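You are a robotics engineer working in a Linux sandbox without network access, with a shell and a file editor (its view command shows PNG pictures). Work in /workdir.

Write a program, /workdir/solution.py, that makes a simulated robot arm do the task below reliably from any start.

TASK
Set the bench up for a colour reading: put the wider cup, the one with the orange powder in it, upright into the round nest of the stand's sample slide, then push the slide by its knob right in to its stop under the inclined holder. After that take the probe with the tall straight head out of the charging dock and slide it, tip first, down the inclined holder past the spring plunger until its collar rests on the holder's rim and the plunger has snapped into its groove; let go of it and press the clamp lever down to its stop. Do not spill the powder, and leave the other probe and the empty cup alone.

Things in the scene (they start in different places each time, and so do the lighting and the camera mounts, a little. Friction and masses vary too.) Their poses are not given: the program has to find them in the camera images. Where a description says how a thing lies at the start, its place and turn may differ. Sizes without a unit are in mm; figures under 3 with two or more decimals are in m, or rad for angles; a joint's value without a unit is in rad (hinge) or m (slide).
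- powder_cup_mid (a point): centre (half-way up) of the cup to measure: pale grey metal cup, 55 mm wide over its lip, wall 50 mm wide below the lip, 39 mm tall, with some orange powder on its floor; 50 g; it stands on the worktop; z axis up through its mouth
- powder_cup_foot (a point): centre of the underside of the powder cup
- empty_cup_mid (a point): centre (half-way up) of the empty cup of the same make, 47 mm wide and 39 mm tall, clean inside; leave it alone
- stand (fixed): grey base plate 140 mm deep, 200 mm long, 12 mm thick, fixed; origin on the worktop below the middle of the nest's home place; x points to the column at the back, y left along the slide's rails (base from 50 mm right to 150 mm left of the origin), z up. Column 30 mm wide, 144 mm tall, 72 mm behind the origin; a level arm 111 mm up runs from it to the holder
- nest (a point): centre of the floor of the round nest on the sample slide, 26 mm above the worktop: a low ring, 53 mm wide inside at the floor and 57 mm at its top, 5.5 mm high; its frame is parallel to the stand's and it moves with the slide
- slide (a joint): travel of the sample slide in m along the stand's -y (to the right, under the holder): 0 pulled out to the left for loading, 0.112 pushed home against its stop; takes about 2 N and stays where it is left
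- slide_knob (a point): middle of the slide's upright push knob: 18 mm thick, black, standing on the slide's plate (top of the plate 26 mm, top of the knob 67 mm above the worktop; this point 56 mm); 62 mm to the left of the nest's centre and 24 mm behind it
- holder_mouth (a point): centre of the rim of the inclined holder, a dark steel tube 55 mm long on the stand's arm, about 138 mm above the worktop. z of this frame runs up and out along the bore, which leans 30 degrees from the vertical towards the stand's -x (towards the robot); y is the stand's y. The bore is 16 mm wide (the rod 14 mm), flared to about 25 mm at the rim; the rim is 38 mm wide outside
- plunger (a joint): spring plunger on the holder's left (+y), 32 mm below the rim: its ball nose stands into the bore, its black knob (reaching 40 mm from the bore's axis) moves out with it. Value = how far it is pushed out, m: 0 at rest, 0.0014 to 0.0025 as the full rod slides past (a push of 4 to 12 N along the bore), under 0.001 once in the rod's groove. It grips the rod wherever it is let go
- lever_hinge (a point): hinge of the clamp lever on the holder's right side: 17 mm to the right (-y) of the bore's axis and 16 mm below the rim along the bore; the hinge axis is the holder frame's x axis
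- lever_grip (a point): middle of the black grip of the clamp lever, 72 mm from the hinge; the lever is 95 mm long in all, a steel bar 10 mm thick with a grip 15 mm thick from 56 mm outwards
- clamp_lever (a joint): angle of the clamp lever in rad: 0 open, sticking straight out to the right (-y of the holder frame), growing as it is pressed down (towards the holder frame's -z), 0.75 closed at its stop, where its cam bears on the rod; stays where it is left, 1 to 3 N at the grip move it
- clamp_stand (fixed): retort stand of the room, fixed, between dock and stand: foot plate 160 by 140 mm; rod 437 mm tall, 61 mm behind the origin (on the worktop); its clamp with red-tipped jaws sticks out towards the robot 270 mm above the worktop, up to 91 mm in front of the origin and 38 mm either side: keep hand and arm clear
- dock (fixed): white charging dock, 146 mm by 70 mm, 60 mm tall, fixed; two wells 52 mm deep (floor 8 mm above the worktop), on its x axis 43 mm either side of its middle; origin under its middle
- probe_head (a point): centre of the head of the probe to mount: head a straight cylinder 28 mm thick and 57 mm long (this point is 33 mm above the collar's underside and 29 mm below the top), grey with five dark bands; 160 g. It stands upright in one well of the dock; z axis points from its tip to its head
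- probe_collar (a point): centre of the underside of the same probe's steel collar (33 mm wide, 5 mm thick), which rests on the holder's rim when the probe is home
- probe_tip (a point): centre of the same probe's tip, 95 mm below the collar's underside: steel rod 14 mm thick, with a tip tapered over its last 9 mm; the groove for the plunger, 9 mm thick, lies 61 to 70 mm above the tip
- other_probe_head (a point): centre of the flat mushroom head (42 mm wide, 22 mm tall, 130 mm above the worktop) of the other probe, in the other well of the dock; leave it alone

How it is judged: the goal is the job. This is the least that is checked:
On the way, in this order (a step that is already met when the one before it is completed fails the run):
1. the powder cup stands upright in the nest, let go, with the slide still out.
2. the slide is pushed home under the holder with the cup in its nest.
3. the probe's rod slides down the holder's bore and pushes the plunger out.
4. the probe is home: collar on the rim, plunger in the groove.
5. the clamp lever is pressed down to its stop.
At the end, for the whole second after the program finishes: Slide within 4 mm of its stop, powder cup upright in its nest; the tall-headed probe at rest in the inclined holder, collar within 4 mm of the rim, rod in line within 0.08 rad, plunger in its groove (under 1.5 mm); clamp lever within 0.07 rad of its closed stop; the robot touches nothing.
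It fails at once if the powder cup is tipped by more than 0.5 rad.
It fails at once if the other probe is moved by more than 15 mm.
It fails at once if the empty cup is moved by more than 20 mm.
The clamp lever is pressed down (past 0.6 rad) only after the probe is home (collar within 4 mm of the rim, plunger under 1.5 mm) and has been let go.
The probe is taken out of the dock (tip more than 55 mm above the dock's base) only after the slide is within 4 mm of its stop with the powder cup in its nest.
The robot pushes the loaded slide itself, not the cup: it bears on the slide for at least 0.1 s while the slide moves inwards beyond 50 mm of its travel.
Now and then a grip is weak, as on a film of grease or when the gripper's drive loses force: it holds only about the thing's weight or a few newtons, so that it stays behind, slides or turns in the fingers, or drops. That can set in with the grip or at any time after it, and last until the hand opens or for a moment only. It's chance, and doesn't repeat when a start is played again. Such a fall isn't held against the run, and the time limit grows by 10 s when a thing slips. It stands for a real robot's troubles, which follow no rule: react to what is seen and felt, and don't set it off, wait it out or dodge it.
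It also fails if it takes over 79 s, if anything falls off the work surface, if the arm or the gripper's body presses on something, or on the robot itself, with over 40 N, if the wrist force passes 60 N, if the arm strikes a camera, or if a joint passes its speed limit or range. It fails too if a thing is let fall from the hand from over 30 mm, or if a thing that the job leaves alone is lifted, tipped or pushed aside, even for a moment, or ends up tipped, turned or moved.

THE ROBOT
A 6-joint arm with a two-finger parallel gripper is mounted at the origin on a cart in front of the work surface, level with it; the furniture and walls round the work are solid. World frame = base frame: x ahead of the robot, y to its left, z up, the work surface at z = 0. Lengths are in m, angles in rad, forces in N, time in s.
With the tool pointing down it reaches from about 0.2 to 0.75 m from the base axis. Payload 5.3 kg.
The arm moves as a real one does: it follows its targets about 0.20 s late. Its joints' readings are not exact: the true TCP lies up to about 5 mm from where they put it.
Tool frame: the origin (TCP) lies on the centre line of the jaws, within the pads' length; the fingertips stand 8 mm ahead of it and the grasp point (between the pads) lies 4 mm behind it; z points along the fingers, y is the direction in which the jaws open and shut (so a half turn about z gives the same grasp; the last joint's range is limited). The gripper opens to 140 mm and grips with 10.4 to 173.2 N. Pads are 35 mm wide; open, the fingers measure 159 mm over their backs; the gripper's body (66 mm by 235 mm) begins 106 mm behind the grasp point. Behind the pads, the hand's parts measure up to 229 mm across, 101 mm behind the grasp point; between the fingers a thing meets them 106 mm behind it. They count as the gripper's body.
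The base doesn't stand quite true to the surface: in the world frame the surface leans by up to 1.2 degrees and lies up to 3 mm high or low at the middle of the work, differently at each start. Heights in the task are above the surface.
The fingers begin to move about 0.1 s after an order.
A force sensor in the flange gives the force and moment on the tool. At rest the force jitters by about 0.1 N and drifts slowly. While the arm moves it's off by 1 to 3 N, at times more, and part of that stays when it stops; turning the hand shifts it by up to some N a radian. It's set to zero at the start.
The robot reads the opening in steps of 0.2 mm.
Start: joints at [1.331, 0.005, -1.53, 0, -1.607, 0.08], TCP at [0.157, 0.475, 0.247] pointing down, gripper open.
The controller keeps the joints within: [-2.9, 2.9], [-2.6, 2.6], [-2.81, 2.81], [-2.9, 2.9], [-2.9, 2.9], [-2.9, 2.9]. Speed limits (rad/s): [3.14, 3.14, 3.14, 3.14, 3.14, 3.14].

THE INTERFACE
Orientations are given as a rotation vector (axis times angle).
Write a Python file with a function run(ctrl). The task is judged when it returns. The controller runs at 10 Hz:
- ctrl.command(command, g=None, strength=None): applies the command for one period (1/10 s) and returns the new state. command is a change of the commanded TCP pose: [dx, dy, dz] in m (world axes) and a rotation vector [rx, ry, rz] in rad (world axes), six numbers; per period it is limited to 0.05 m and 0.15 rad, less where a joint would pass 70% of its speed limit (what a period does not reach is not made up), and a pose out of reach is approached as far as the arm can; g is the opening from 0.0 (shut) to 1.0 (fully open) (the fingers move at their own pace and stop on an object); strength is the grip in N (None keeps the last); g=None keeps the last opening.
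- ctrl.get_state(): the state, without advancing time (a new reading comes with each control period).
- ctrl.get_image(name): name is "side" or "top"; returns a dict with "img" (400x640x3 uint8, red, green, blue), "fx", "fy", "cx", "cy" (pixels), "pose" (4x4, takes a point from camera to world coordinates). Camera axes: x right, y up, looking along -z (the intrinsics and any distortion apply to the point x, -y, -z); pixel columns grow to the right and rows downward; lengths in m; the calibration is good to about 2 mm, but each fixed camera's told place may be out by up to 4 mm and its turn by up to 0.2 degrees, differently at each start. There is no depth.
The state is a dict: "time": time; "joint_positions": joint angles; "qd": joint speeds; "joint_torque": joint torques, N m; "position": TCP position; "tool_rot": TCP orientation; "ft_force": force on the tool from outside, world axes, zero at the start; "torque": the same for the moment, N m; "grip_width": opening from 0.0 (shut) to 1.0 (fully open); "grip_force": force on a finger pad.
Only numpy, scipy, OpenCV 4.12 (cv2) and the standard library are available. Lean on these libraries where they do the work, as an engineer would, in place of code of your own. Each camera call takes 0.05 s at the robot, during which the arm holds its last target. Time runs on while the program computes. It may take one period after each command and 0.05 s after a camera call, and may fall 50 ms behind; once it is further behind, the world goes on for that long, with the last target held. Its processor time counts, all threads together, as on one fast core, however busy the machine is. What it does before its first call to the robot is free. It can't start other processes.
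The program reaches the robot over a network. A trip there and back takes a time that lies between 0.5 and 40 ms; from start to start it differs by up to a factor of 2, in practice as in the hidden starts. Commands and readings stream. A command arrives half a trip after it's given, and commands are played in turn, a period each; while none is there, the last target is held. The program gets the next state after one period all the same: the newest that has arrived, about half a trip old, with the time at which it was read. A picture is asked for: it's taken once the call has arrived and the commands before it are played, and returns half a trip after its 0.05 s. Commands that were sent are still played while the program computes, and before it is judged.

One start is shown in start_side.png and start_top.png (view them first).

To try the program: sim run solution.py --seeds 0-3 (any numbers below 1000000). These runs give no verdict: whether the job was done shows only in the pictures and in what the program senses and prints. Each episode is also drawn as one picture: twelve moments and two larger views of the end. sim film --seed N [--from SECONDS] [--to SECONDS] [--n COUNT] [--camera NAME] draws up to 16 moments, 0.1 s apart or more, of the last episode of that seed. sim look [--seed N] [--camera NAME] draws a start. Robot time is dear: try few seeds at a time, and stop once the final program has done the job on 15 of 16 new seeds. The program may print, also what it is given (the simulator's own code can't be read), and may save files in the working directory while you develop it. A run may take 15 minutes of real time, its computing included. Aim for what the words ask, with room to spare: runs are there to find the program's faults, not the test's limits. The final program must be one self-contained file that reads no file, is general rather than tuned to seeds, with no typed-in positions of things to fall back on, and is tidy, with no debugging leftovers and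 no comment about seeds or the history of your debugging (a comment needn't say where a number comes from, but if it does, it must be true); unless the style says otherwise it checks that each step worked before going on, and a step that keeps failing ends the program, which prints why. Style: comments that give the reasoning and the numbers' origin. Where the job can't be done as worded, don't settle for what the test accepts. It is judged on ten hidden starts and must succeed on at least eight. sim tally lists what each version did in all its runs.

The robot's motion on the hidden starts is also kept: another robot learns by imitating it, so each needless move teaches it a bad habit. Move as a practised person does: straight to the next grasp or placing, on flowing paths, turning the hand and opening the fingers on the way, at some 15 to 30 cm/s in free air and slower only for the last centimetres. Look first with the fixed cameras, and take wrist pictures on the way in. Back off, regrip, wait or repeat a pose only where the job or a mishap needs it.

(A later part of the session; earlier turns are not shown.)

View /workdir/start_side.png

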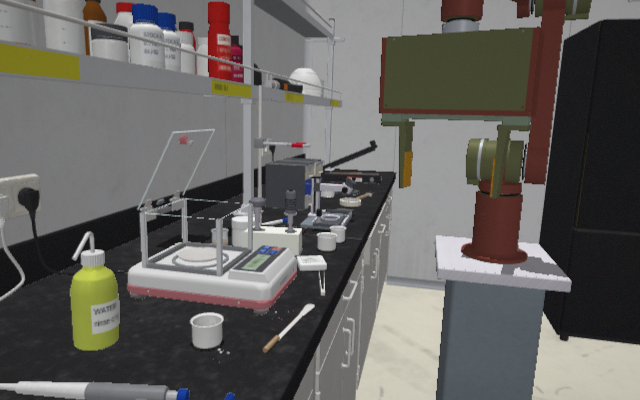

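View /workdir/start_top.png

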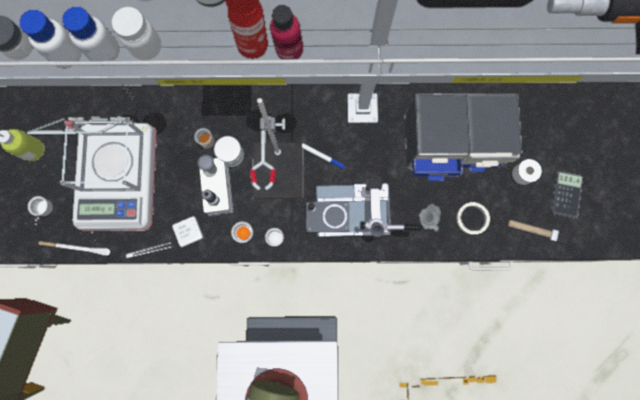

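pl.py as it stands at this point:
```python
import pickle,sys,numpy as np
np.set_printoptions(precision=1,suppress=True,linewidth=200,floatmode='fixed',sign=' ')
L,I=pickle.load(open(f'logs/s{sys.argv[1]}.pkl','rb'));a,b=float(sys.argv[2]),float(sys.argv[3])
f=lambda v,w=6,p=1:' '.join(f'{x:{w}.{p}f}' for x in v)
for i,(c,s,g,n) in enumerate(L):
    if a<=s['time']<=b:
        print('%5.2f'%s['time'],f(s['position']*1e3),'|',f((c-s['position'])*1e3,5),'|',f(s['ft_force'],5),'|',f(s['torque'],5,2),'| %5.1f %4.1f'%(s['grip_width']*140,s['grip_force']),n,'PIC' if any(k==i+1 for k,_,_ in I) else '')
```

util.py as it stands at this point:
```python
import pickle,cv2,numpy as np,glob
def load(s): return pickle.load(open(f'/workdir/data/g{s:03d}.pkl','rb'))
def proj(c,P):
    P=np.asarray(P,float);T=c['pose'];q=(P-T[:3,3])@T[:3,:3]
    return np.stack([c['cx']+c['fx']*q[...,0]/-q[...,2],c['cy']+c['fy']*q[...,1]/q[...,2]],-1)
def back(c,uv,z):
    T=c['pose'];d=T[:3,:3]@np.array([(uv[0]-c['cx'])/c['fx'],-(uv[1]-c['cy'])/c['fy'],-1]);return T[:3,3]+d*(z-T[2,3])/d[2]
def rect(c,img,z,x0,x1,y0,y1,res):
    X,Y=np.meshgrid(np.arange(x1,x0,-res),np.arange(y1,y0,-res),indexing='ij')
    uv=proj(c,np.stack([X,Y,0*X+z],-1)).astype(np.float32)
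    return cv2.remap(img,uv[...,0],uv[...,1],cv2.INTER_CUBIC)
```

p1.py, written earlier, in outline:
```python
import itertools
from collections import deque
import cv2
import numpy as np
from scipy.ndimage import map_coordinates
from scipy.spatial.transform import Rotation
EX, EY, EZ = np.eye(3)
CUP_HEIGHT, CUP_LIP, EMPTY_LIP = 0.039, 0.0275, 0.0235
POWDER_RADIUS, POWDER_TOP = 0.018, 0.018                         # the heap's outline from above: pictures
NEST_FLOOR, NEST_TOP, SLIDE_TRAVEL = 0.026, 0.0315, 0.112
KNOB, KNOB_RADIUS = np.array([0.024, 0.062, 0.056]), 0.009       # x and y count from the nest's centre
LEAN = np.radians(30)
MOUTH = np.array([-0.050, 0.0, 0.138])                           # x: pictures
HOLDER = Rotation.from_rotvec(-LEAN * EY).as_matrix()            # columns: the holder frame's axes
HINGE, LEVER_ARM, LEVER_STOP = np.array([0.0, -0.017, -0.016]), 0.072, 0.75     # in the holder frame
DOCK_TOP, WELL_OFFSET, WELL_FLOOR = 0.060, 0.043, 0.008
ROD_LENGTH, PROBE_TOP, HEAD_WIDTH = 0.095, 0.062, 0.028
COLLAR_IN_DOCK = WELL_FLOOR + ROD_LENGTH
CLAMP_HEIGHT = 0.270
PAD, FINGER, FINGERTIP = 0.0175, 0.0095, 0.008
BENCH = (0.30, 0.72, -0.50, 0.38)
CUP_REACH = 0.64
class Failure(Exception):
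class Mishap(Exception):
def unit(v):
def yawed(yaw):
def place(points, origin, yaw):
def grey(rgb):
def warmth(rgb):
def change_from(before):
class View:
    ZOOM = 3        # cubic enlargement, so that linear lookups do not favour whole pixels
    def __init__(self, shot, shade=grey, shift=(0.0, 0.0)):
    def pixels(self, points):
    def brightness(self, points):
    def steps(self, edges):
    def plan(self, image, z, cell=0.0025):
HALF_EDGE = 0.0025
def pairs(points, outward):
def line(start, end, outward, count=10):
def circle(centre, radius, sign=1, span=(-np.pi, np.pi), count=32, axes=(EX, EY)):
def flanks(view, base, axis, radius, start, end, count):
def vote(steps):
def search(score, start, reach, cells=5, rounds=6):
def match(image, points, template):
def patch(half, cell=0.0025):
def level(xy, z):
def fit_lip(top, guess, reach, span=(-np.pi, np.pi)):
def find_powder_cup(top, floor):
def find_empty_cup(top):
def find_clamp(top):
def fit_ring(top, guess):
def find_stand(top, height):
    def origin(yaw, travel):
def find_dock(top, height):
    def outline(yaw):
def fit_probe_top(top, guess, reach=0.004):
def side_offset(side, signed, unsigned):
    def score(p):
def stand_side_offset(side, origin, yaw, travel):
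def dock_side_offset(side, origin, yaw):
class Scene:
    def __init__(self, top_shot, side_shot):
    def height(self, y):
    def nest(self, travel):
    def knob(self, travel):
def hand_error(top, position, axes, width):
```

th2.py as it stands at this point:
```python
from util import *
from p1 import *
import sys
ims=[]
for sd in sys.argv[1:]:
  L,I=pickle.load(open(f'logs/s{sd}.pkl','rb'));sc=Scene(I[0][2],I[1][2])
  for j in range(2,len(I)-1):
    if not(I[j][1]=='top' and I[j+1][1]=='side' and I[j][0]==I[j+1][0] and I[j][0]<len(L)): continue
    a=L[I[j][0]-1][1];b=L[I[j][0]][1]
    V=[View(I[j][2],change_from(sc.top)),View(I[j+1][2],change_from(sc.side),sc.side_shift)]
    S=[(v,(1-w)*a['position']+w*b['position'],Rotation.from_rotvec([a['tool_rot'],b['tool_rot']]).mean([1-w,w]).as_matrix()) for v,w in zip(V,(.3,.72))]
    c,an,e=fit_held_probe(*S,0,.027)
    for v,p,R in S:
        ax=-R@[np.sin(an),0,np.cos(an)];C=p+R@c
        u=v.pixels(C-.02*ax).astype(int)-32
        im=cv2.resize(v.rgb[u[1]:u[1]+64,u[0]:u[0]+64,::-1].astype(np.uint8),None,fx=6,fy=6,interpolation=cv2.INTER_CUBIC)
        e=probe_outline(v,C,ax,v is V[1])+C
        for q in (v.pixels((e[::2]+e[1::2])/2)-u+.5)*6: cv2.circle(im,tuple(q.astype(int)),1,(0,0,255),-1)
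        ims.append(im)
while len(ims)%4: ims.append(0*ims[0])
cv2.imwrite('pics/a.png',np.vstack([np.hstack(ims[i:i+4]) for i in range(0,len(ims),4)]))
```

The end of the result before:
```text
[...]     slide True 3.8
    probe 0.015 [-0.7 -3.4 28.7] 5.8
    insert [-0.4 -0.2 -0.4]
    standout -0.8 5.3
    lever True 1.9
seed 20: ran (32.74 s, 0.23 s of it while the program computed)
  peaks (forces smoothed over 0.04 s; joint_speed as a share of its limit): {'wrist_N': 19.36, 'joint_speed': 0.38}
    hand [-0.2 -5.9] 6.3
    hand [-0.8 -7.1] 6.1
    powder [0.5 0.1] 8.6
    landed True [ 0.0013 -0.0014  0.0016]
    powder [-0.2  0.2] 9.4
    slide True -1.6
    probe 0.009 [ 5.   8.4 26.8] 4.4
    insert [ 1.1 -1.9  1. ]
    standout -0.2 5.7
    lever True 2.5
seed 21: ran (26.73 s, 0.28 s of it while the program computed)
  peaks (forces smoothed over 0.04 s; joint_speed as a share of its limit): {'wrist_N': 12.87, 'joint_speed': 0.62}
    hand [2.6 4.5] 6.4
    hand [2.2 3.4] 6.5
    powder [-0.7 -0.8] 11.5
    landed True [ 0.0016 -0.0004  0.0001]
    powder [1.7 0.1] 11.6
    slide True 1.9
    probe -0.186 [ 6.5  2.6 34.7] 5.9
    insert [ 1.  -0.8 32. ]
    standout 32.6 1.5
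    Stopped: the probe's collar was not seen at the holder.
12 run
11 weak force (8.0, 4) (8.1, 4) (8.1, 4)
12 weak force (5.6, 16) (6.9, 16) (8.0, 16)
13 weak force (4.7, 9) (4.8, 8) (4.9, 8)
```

```bash
cd /workdir; python3 pl.py 15 21 27 | cut -c1-125; echo; python3 pl.py 21 19.5 26 | cut -c1-125; python3 - <<'E' 2>/dev/null
from util import *
from p1 import *
ims=[]
for sd in range(10,21):
    L,I=pickle.load(open(f'logs/s{sd}.pkl','rb'));sc=Scene(I[0][2],I[1][2])
    v=View(I[-1][2]);u=v.pixels(sc.mouth-.04*EY+.02*EX).astype(int)-30;z=8
    im=cv2.resize((255*(v.rgb[u[1]:u[1]+60,u[0]:u[0]+60,::-1]/255)**.5).astype(np.uint8),None,fx=z,fy=z,interpolation=cv2.INTER_CUBIC)
    for a,col in((.6,(0,0,255)),(.75,(0,255,0))):
        for r in(.056,.095):
            q=(v.pixels(sc.mouth+sc.holder@(HINGE+r*np.array([0,-np.cos(a),-np.sin(a)])))-u+.5)*z;cv2.circle(im,tuple(q.astype(int)),3,col,-1)
    ims.append(im)
L,I=pickle.load(open(f'logs/s21.pkl','rb'));sc=Scene(I[0][2],I[1][2]);v=View(I[7][2],shift=sc.side_shift);u=v.pixels(sc.mouth+.02*EZ).astype(int)-30
ims.append(cv2.resize(v.rgb[u[1]:u[1]+60,u[0]:u[0]+60,::-1].astype(np.uint8),None,fx=z,fy=z,interpolation=cv2.INTER_CUBIC))
cv2.imwrite('pics/b.png',np.vstack([np.hstack(ims[i:i+4]) for i in range(0,len(ims),4)]))
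E
python3 th2.py 15 21
```

View /workdir/pics/b.png

View /workdir/pics/a.png

```text
21.02  409.6 -295.0  212.1 |   3.9  -1.0  -8.2 |   0.5  -2.3   0.1 |  0.32  1.51 -0.01 |  27.2 39.8 feel<push_home 
21.12  411.4 -295.2  208.9 |   4.5  -1.0  -9.1 |   0.3  -3.0   0.0 |  0.34  1.51 -0.02 |  27.2 39.8 feel<push_home 
21.23  413.5 -295.6  205.2 |   4.8  -0.9  -9.9 |   0.9  -2.6   0.0 |  0.37  1.55  0.01 |  27.2 39.8 feel<push_home 
21.32  415.8 -296.1  201.4 |   5.1  -0.8 -10.4 |  -1.8  -3.6   3.5 |  0.25  1.75 -0.07 |  27.2 39.8 feel<push_home 
21.43  418.1 -296.4  197.2 |   5.2  -0.8 -10.5 |  -1.0  -2.3   2.6 |  0.30  1.68 -0.04 |  27.2 39.8 feel<push_home 
21.52  420.4 -296.7  192.7 |   5.3  -0.8 -10.4 |  -1.3  -2.3   2.9 |  0.33  1.61 -0.01 |  27.2 39.8 feel<push_home 
21.62  422.7 -297.0  188.7 |   5.5  -0.8 -10.8 |  -8.2   1.2  15.8 |  1.22  1.48  0.54 |  27.2 39.8 feel<push_home 
21.73  425.0 -297.3  184.3 |  -3.2   0.3   5.0 |  -1.2  -0.6   5.1 |  0.88  1.37  0.34 |  27.2 39.8 feel<push_home 
21.82  425.3 -297.3  183.2 |  -3.6   0.3   6.1 |   3.0  -1.8  -0.6 |  0.71  1.15  0.25 |  27.2 39.8 feel<push_home 
21.93  425.2 -297.1  183.1 |  -3.5   0.1   6.2 |   6.3  -4.8  -2.2 | -0.13  0.69 -0.21 |  27.2 39.8 release<seat_probe 
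22.02  423.7 -295.7  183.2 |  -2.0  -1.3   6.2 |   0.5  -2.9   1.9 |  0.31  1.27 -0.01 |  37.4  0.0 release<seat_probe 
22.12  422.3 -294.8  183.8 |  -0.6  -2.2   5.6 |   0.9  -3.2   1.5 |  0.29  1.28 -0.02 |  53.4  0.0 release<seat_probe PIC
22.31  421.7 -295.7  186.9 |  -0.1  -1.3   2.6 |   1.1  -2.7   1.7 |  0.26  1.28 -0.02 |  56.0  0.0 go<seat_probe 
22.41  421.7 -296.3  188.3 |  -0.1  -0.7   1.2 |   1.4  -2.9   1.5 |  0.26  1.28 -0.02 |  56.0  0.0 grip<seat_probe 
22.51  421.6 -296.7  189.2 |  -0.0  -0.3   0.3 |   1.0  -2.5   1.6 |  0.28  1.28 -0.02 |  45.9  0.0 grip<seat_probe 
22.61  421.6 -296.9  189.6 |   0.0  -0.0  -0.1 |   1.6  -4.4  -1.0 | -0.22  1.44 -0.34 |  27.0 40.0 grip<seat_probe 
22.71  421.5 -297.0  189.6 |   0.1   0.0  -0.1 |   1.9  -4.2  -1.0 | -0.11  1.37 -0.27 |  27.0 40.0 grip<seat_probe 
22.81  421.5 -297.0  189.6 |   2.5  -0.4  -4.4 |   1.8  -3.9  -1.1 | -0.11  1.40 -0.25 |  27.0 40.0 feel<push_home 
22.91  421.5 -297.0  189.6 |   5.0  -0.8  -8.8 |   2.0  -4.1  -1.1 | -0.12  1.38 -0.25 |  27.0 40.0 feel<push_home 
23.01  422.1 -297.5  189.5 |   6.5  -0.6 -12.3 |  -2.2  -1.1   3.8 |  0.63  1.63  0.17 |  27.0 40.0 feel<push_home 
23.11  425.4 -298.7  188.2 |   4.8   0.5 -13.9 |  -3.7   1.1   5.6 |  1.59  2.07  0.72 |  27.0 40.0 feel<push_home 
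23.21  427.6 -299.0  184.7 |   3.6   1.0 -12.7 |  -4.4   1.1   4.0 |  1.54  2.33  0.65 |  27.0 40.0 feel<push_home 
23.31  429.2 -299.1  181.6 |   2.7   1.4 -11.4 |  -4.8   1.0   3.6 |  1.42  2.33  0.59 |  27.0 40.0 feel<push_home 
23.41  430.4 -299.1  179.1 |   1.9   1.7 -10.4 |  -4.1   0.8   3.4 |  1.25  2.34  0.48 |  27.0 40.0 feel<push_home 
23.51  431.3 -299.0  177.1 |   1.4   1.9  -9.7 |  -3.9  -0.4   3.2 |  1.10  2.32  0.40 |  27.0 40.0 feel<push_home 
23.61  431.9 -299.0  175.5 |   1.1   2.1  -9.2 |  -3.5  -0.6   3.1 |  0.97  2.27  0.31 |  27.0 40.0 feel<push_home 
23.71  432.6 -298.9  173.6 |   0.7   2.2  -8.3 |  -3.4  -1.2   4.1 |  0.78  2.17  0.22 |  27.0 40.0 feel<push_home 
23.81  433.1 -298.7  170.9 |   0.3   2.0  -6.5 |  -2.5  -3.2   2.9 |  0.27  1.91 -0.08 |  27.0 40.0 feel<push_home 
23.91  433.5 -298.4  168.7 |   0.1   1.7  -5.0 |  -1.6  -4.5   3.2 | -0.25  1.60 -0.39 |  27.0 40.0 feel<push_home 
24.01  434.0 -298.3  167.3 |  -0.1   1.4  -4.2 |  -0.3  -6.1   4.0 | -0.75  1.13 -0.64 |  27.0 40.0 feel<push_home 
24.11  434.5 -298.2  166.2 |  -0.2   1.0  -3.7 |   1.6  -8.0   4.6 | -1.17  0.74 -0.87 |  27.0 40.1 feel<push_home 
24.21  434.9 -298.3  165.4 |  -0.1   0.5  -3.4 |   1.8  -8.3   5.2 | -1.27  0.57 -0.93 |  27.0 40.1 feel<push_home 
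24.31  435.2 -298.4  164.7 |  -0.0   0.1  -3.2 |   2.2  -7.5   4.7 | -1.14  0.54 -0.82 |  27.0 40.1 feel<push_home 
24.41  435.7 -298.5  163.9 |   0.1  -0.3  -2.9 |   2.8  -7.0   4.4 | -1.05  0.40 -0.77 |  27.0 40.1 feel<push_home 
24.51  436.1 -298.7  163.0 |   0.2  -0.6  -2.5 |   3.3  -6.8   4.8 | -0.97  0.22 -0.69 |  27.0 40.1 feel<push_home 
24.61  436.5 -298.8  162.2 |   0.4  -0.9  -2.1 |   0.6  -6.4  10.9 | -0.84 -0.18 -0.61 |  27.0 40.0 feel<push_home 
24.71  436.6 -299.1  162.1 |   0.9  -1.0  -2.3 | -10.6  -2.3  30.6 | -0.12 -0.38 -0.13 |  27.0 40.0 feel<push_home 
24.81  436.8 -299.3  162.0 |  -1.0  -0.6   0.7 | -16.1   0.0  36.9 |  0.50  0.02  0.22 |  27.0 40.0 feel<push_home 
24.91  436.9 -299.3  162.1 |  -1.1  -0.6   0.7 | -15.2   0.1  31.6 |  0.63  0.49  0.26 |  27.0 40.0 feel<push_home 
25.01  436.9 -299.4  162.1 |  -1.1  -0.6   0.7 | -14.0  -0.1  28.7 |  0.66  0.66  0.27 |  27.0 40.0 release<seat_probe 
25.11  436.8 -299.2  161.6 |  -1.0  -0.7   1.2 |   1.9  -3.5   4.1 |  0.19  1.03 -0.06 |  37.2  0.0 release<seat_probe 
25.21  436.7 -299.1  161.3 |  -0.9  -0.8   1.5 |   1.3  -3.1   2.6 |  0.23  1.21 -0.05 |  53.4  0.0 release<seat_probe PIC
25.38  436.1 -298.1  160.8 |  -2.0  -1.6   5.0 |   1.0  -3.0   1.5 |  0.28  1.28 -0.02 |  56.0  0.0 go<press_lever 
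25.48  435.5 -296.9  160.6 |  -6.5  -2.1  14.0 |   1.9  -2.2   1.3 |  0.37  1.23  0.03 |  56.0  0.0 go<press_lever 
25.58  433.6 -296.3  162.9 | -12.7  -1.8  25.8 |   1.8  -3.1   0.1 |  0.27  1.33 -0.01 |  56.0  0.0 go<press_lever 
25.68  429.6 -296.1  171.8 | -15.3  -1.7  28.5 |   0.9  -3.5  -0.4 |  0.27  1.29 -0.01 |  56.0  0.0 go<press_lever 
25.78  424.4 -296.1  184.6 | -14.6  -7.9  21.8 |   0.8  -2.7   1.9 |  0.27  1.29 -0.01 |  56.0  0.0 go<press_lever 
25.88  419.0 -297.7  195.5 | -10.8 -17.0  10.9 |   0.3  -1.9   1.8 |  0.35  1.27  0.05 |  56.0  0.0 go<press_lever 
25.98  414.3 -303.8  204.9 |  -8.4 -26.6   1.4 |   0.7  -1.5   2.5 |  0.32  1.25  0.01 |  56.0  0.0 go<press_lever 
26.08  411.1 -313.7  209.1 |  -7.3 -33.8  -3.2 |  -0.0  -0.9   2.0 |  0.33  1.20  0.01 |  56.0  0.0 go<press_lever 
26.18  408.4 -327.2  210.6 |  -3.2 -35.4  -6.7 |   1.0  -1.9   1.5 |  0.30  1.09  0.03 |  56.0  0.0 go<press_lever 
26.28  405.8 -343.6  210.6 |   5.0 -30.7 -10.5 |   0.3  -3.5   1.4 |  0.20  1.08 -0.07 |  56.0  0.0 go<press_lever 
26.38  406.3 -358.5  209.0 |  13.7 -23.4 -14.3 |  -0.1  -3.6   1.2 |  0.16  0.94 -0.06 |  56.0  0.0 go<press_lever 
26.48  410.4 -370.7  205.7 |  20.2 -17.0 -17.0 |   0.1  -3.3   1.2 |  0.13  0.80 -0.07 |  45.9  0.0 go<press_lever 
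26.58  417.8 -380.0  201.1 |  23.2 -13.3 -18.3 |  -0.2  -3.0   1.1 |  0.14  0.60 -0.06 |  18.8  0.0 go<press_lever 
26.68  427.0 -387.3  195.8 |  21.8 -10.2 -21.0 |   1.4  -3.0   1.0 |  0.10  0.41 -0.06 |   2.4  0.0 go<press_lever 
26.78  436.5 -393.4  189.5 |  16.4  -6.3 -28.8 |   1.8  -2.7   2.0 |  0.09  0.18 -0.06 |   0.4  0.0 go<press_lever 
26.88  444.2 -398.0  180.3 |   9.1  -2.0 -29.8 |   3.4  -3.1   2.0 |  0.07  0.02 -0.08 |   0.4  0.0 go<press_lever 
26.98  448.8 -400.3  169.1 |   4.5   0.4 -26.4 |   2.8  -2.3  -0.2 |  0.07 -0.01 -0.08 |   0.4  0.0 go<press_lever 

19.57  400.8 -178.0  293.4 |  -6.4 -52.7  -3.7 |   0.8  -1.7  -0.8 |  0.48  1.31  0.02 |  27.5 39.3 go<lift_off 
19.68  396.8 -200.7  292.3 |  -6.1 -53.6  -3.0 |   2.2  -3.9  -2.6 |  0.44  1.44 -0.02 |  27.5 39.3 go<lift_off 
19.77  392.6 -222.8  292.4 |  -4.9 -50.8  -3.4 |   1.5  -2.5   2.0 |  0.34  1.43 -0.03 |  27.5 39.3 go<lift_off 
19.88  388.4 -243.2  288.6 |  -2.8 -43.8   0.2 |   1.2  -2.3  -1.7 |  0.38  1.79 -0.01 |  27.5 39.3 go<lift_off 
19.98  387.0 -263.4  289.1 |  -1.4 -32.6  -2.8 |   2.0  -3.1   0.2 |  0.25  1.71 -0.08 |  27.5 39.3 go<lift_off 
20.07  386.1 -279.8  289.7 |   3.7 -18.4 -11.2 |   1.2  -2.8   0.1 |  0.16  1.75 -0.11 |  27.5 39.3 go<lift_off 
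20.18  386.1 -288.7  286.6 |   5.3  -9.7 -11.0 |   0.9  -2.8  -0.6 |  0.22  1.89 -0.08 |  27.5 39.3 go<lift_off PIC
20.43  390.4 -296.6  281.8 |   1.0  -1.8  -6.1 |   1.3  -2.3  -0.7 |  0.27  1.79 -0.01 |  27.5 39.3 look<insert_probe 
20.52  391.4 -297.9  280.9 |   0.1  -0.0  -7.4 |   1.6  -2.4   0.1 |  0.26  1.73 -0.02 |  27.5 39.3 go<insert_probe 
20.62  391.6 -298.0  278.2 |   0.1   1.2 -10.3 |   1.3  -2.5   1.0 |  0.29  1.74  0.02 |  27.5 39.3 go<insert_probe 
20.73  391.8 -297.6  272.5 |   1.2   1.4 -10.8 |   1.3  -2.7   0.3 |  0.28  1.79  0.01 |  27.5 39.3 go<insert_probe 
20.82  392.4 -296.7  265.9 |   3.5   0.4 -10.3 |   1.6  -1.4  -0.1 |  0.30  1.91  0.01 |  27.5 39.3 go<insert_probe 
20.93  393.8 -296.2  260.6 |   4.6  -0.5  -9.6 |   1.5  -2.5  -0.4 |  0.30  1.92  0.02 |  27.5 39.3 go<insert_probe 
21.02  395.4 -296.8  256.0 |   4.4  -0.1  -7.2 |   1.5  -1.2   0.2 |  0.32  1.89  0.03 |  27.5 39.3 go<insert_probe 
21.12  396.5 -298.2  252.7 |   5.0   1.1  -7.0 |   1.4  -2.1  -0.2 |  0.29  1.92 -0.01 |  27.5 39.3 feel<push_home 
21.23  398.3 -298.4  250.7 |   5.0   1.1  -8.0 |   1.6  -2.1   0.3 |  0.32  1.91  0.01 |  27.5 39.3 feel<push_home 
21.32  400.4 -298.2  249.1 |   4.6   0.7  -9.4 |   1.1  -1.7   0.7 |  0.32  1.83  0.02 |  27.5 39.3 feel<push_home 
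21.43  402.6 -298.0  246.2 |   4.2   0.2  -9.6 |   0.7  -1.9   0.2 |  0.32  1.88  0.04 |  27.5 39.3 feel<push_home 
21.52  404.6 -297.8  242.4 |   3.9  -0.2  -8.9 |   0.4  -2.2   0.4 |  0.32  1.90  0.02 |  27.5 39.3 feel<push_home 
21.62  406.5 -297.7  238.7 |   3.7  -0.5  -8.1 |   0.8  -2.5   0.1 |  0.34  1.90  0.04 |  27.5 39.3 feel<push_home 
21.73  408.3 -297.8  235.1 |   3.6  -0.7  -7.6 |   0.9  -1.7   0.5 |  0.32  1.91  0.02 |  27.5 39.3 feel<push_home 
21.82  410.1 -298.0  231.7 |   3.6  -0.7  -7.3 |   0.9  -2.3  -0.0 |  0.30  1.90  0.03 |  27.5 39.3 feel<push_home 
21.93  411.9 -298.2  228.5 |   3.6  -0.8  -7.1 |   1.1  -2.3   0.2 |  0.31  1.89  0.01 |  27.5 39.3 feel<push_home 
22.02  413.6 -298.4  225.4 |   3.7  -0.8  -7.2 |   1.2  -1.7   0.0 |  0.31  1.89  0.02 |  27.5 39.3 feel<push_home 
22.12  415.4 -298.7  222.3 |   4.0  -0.8  -7.8 |   1.0  -2.6   0.4 |  0.32  1.90  0.03 |  27.5 39.3 feel<push_home 
22.23  417.3 -299.0  219.0 |   4.6  -0.8  -8.8 |   0.7  -1.7  -0.4 |  0.29  1.89  0.02 |  27.5 39.3 feel<push_home 
22.32  419.4 -299.7  215.6 |   4.9  -0.5  -9.6 |  -1.6  -3.3   2.9 | -0.15  1.89 -0.31 |  27.5 39.4 feel<push_home 
22.43  421.6 -300.1  211.6 |   5.1  -0.5 -10.0 |  -0.9  -3.0   2.6 | -0.12  1.94 -0.31 |  27.5 39.4 feel<push_home 
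22.52  424.0 -300.4  207.3 |   5.2  -0.7 -10.1 |  -0.8  -2.7   2.6 | -0.04  1.88 -0.24 |  27.5 39.7 feel<push_home 
22.62  426.5 -300.6  202.9 |   5.1  -0.8 -10.0 |  -0.0  -3.5   1.9 |  0.13  1.92 -0.14 |  27.5 39.2 feel<push_home 
22.73  429.1 -301.4  199.2 |   5.0  -0.5 -10.6 |  -6.5  -1.1  13.8 |  0.12  1.14 -0.06 |  27.5 39.4 feel<push_home 
22.82  431.7 -301.9  195.7 |  -3.9   0.9   3.9 |  -1.0  -4.7   5.1 | -0.29  1.59 -0.44 |  27.2 39.5 feel<push_home 
22.93  431.9 -301.9  194.7 |  -4.1   0.9   4.9 |   3.1  -5.8  -0.5 | -0.53  1.69 -0.65 |  27.2 39.5 feel<push_home 
23.02  431.6 -301.6  194.5 |  -3.8   0.6   5.0 |   5.8  -9.6  -0.7 | -1.50  1.13 -1.33 |  27.5 39.7 release<seat_probe 
23.12  430.6 -299.3  194.0 |  -2.8  -1.7   5.5 |   1.8  -2.1   2.2 |  0.28  1.56  0.06 |  39.4  0.0 release<seat_probe 
23.23  429.7 -298.1  194.5 |  -1.9  -2.9   5.1 |   1.0  -2.0   1.6 |  0.26  1.58  0.05 |  53.8  0.0 release<seat_probe PIC
probe -0.045 [ 5.3  0.6 25.8] 5.7
probe -0.189 [ 6.5  2.  34.1] 5.9
```

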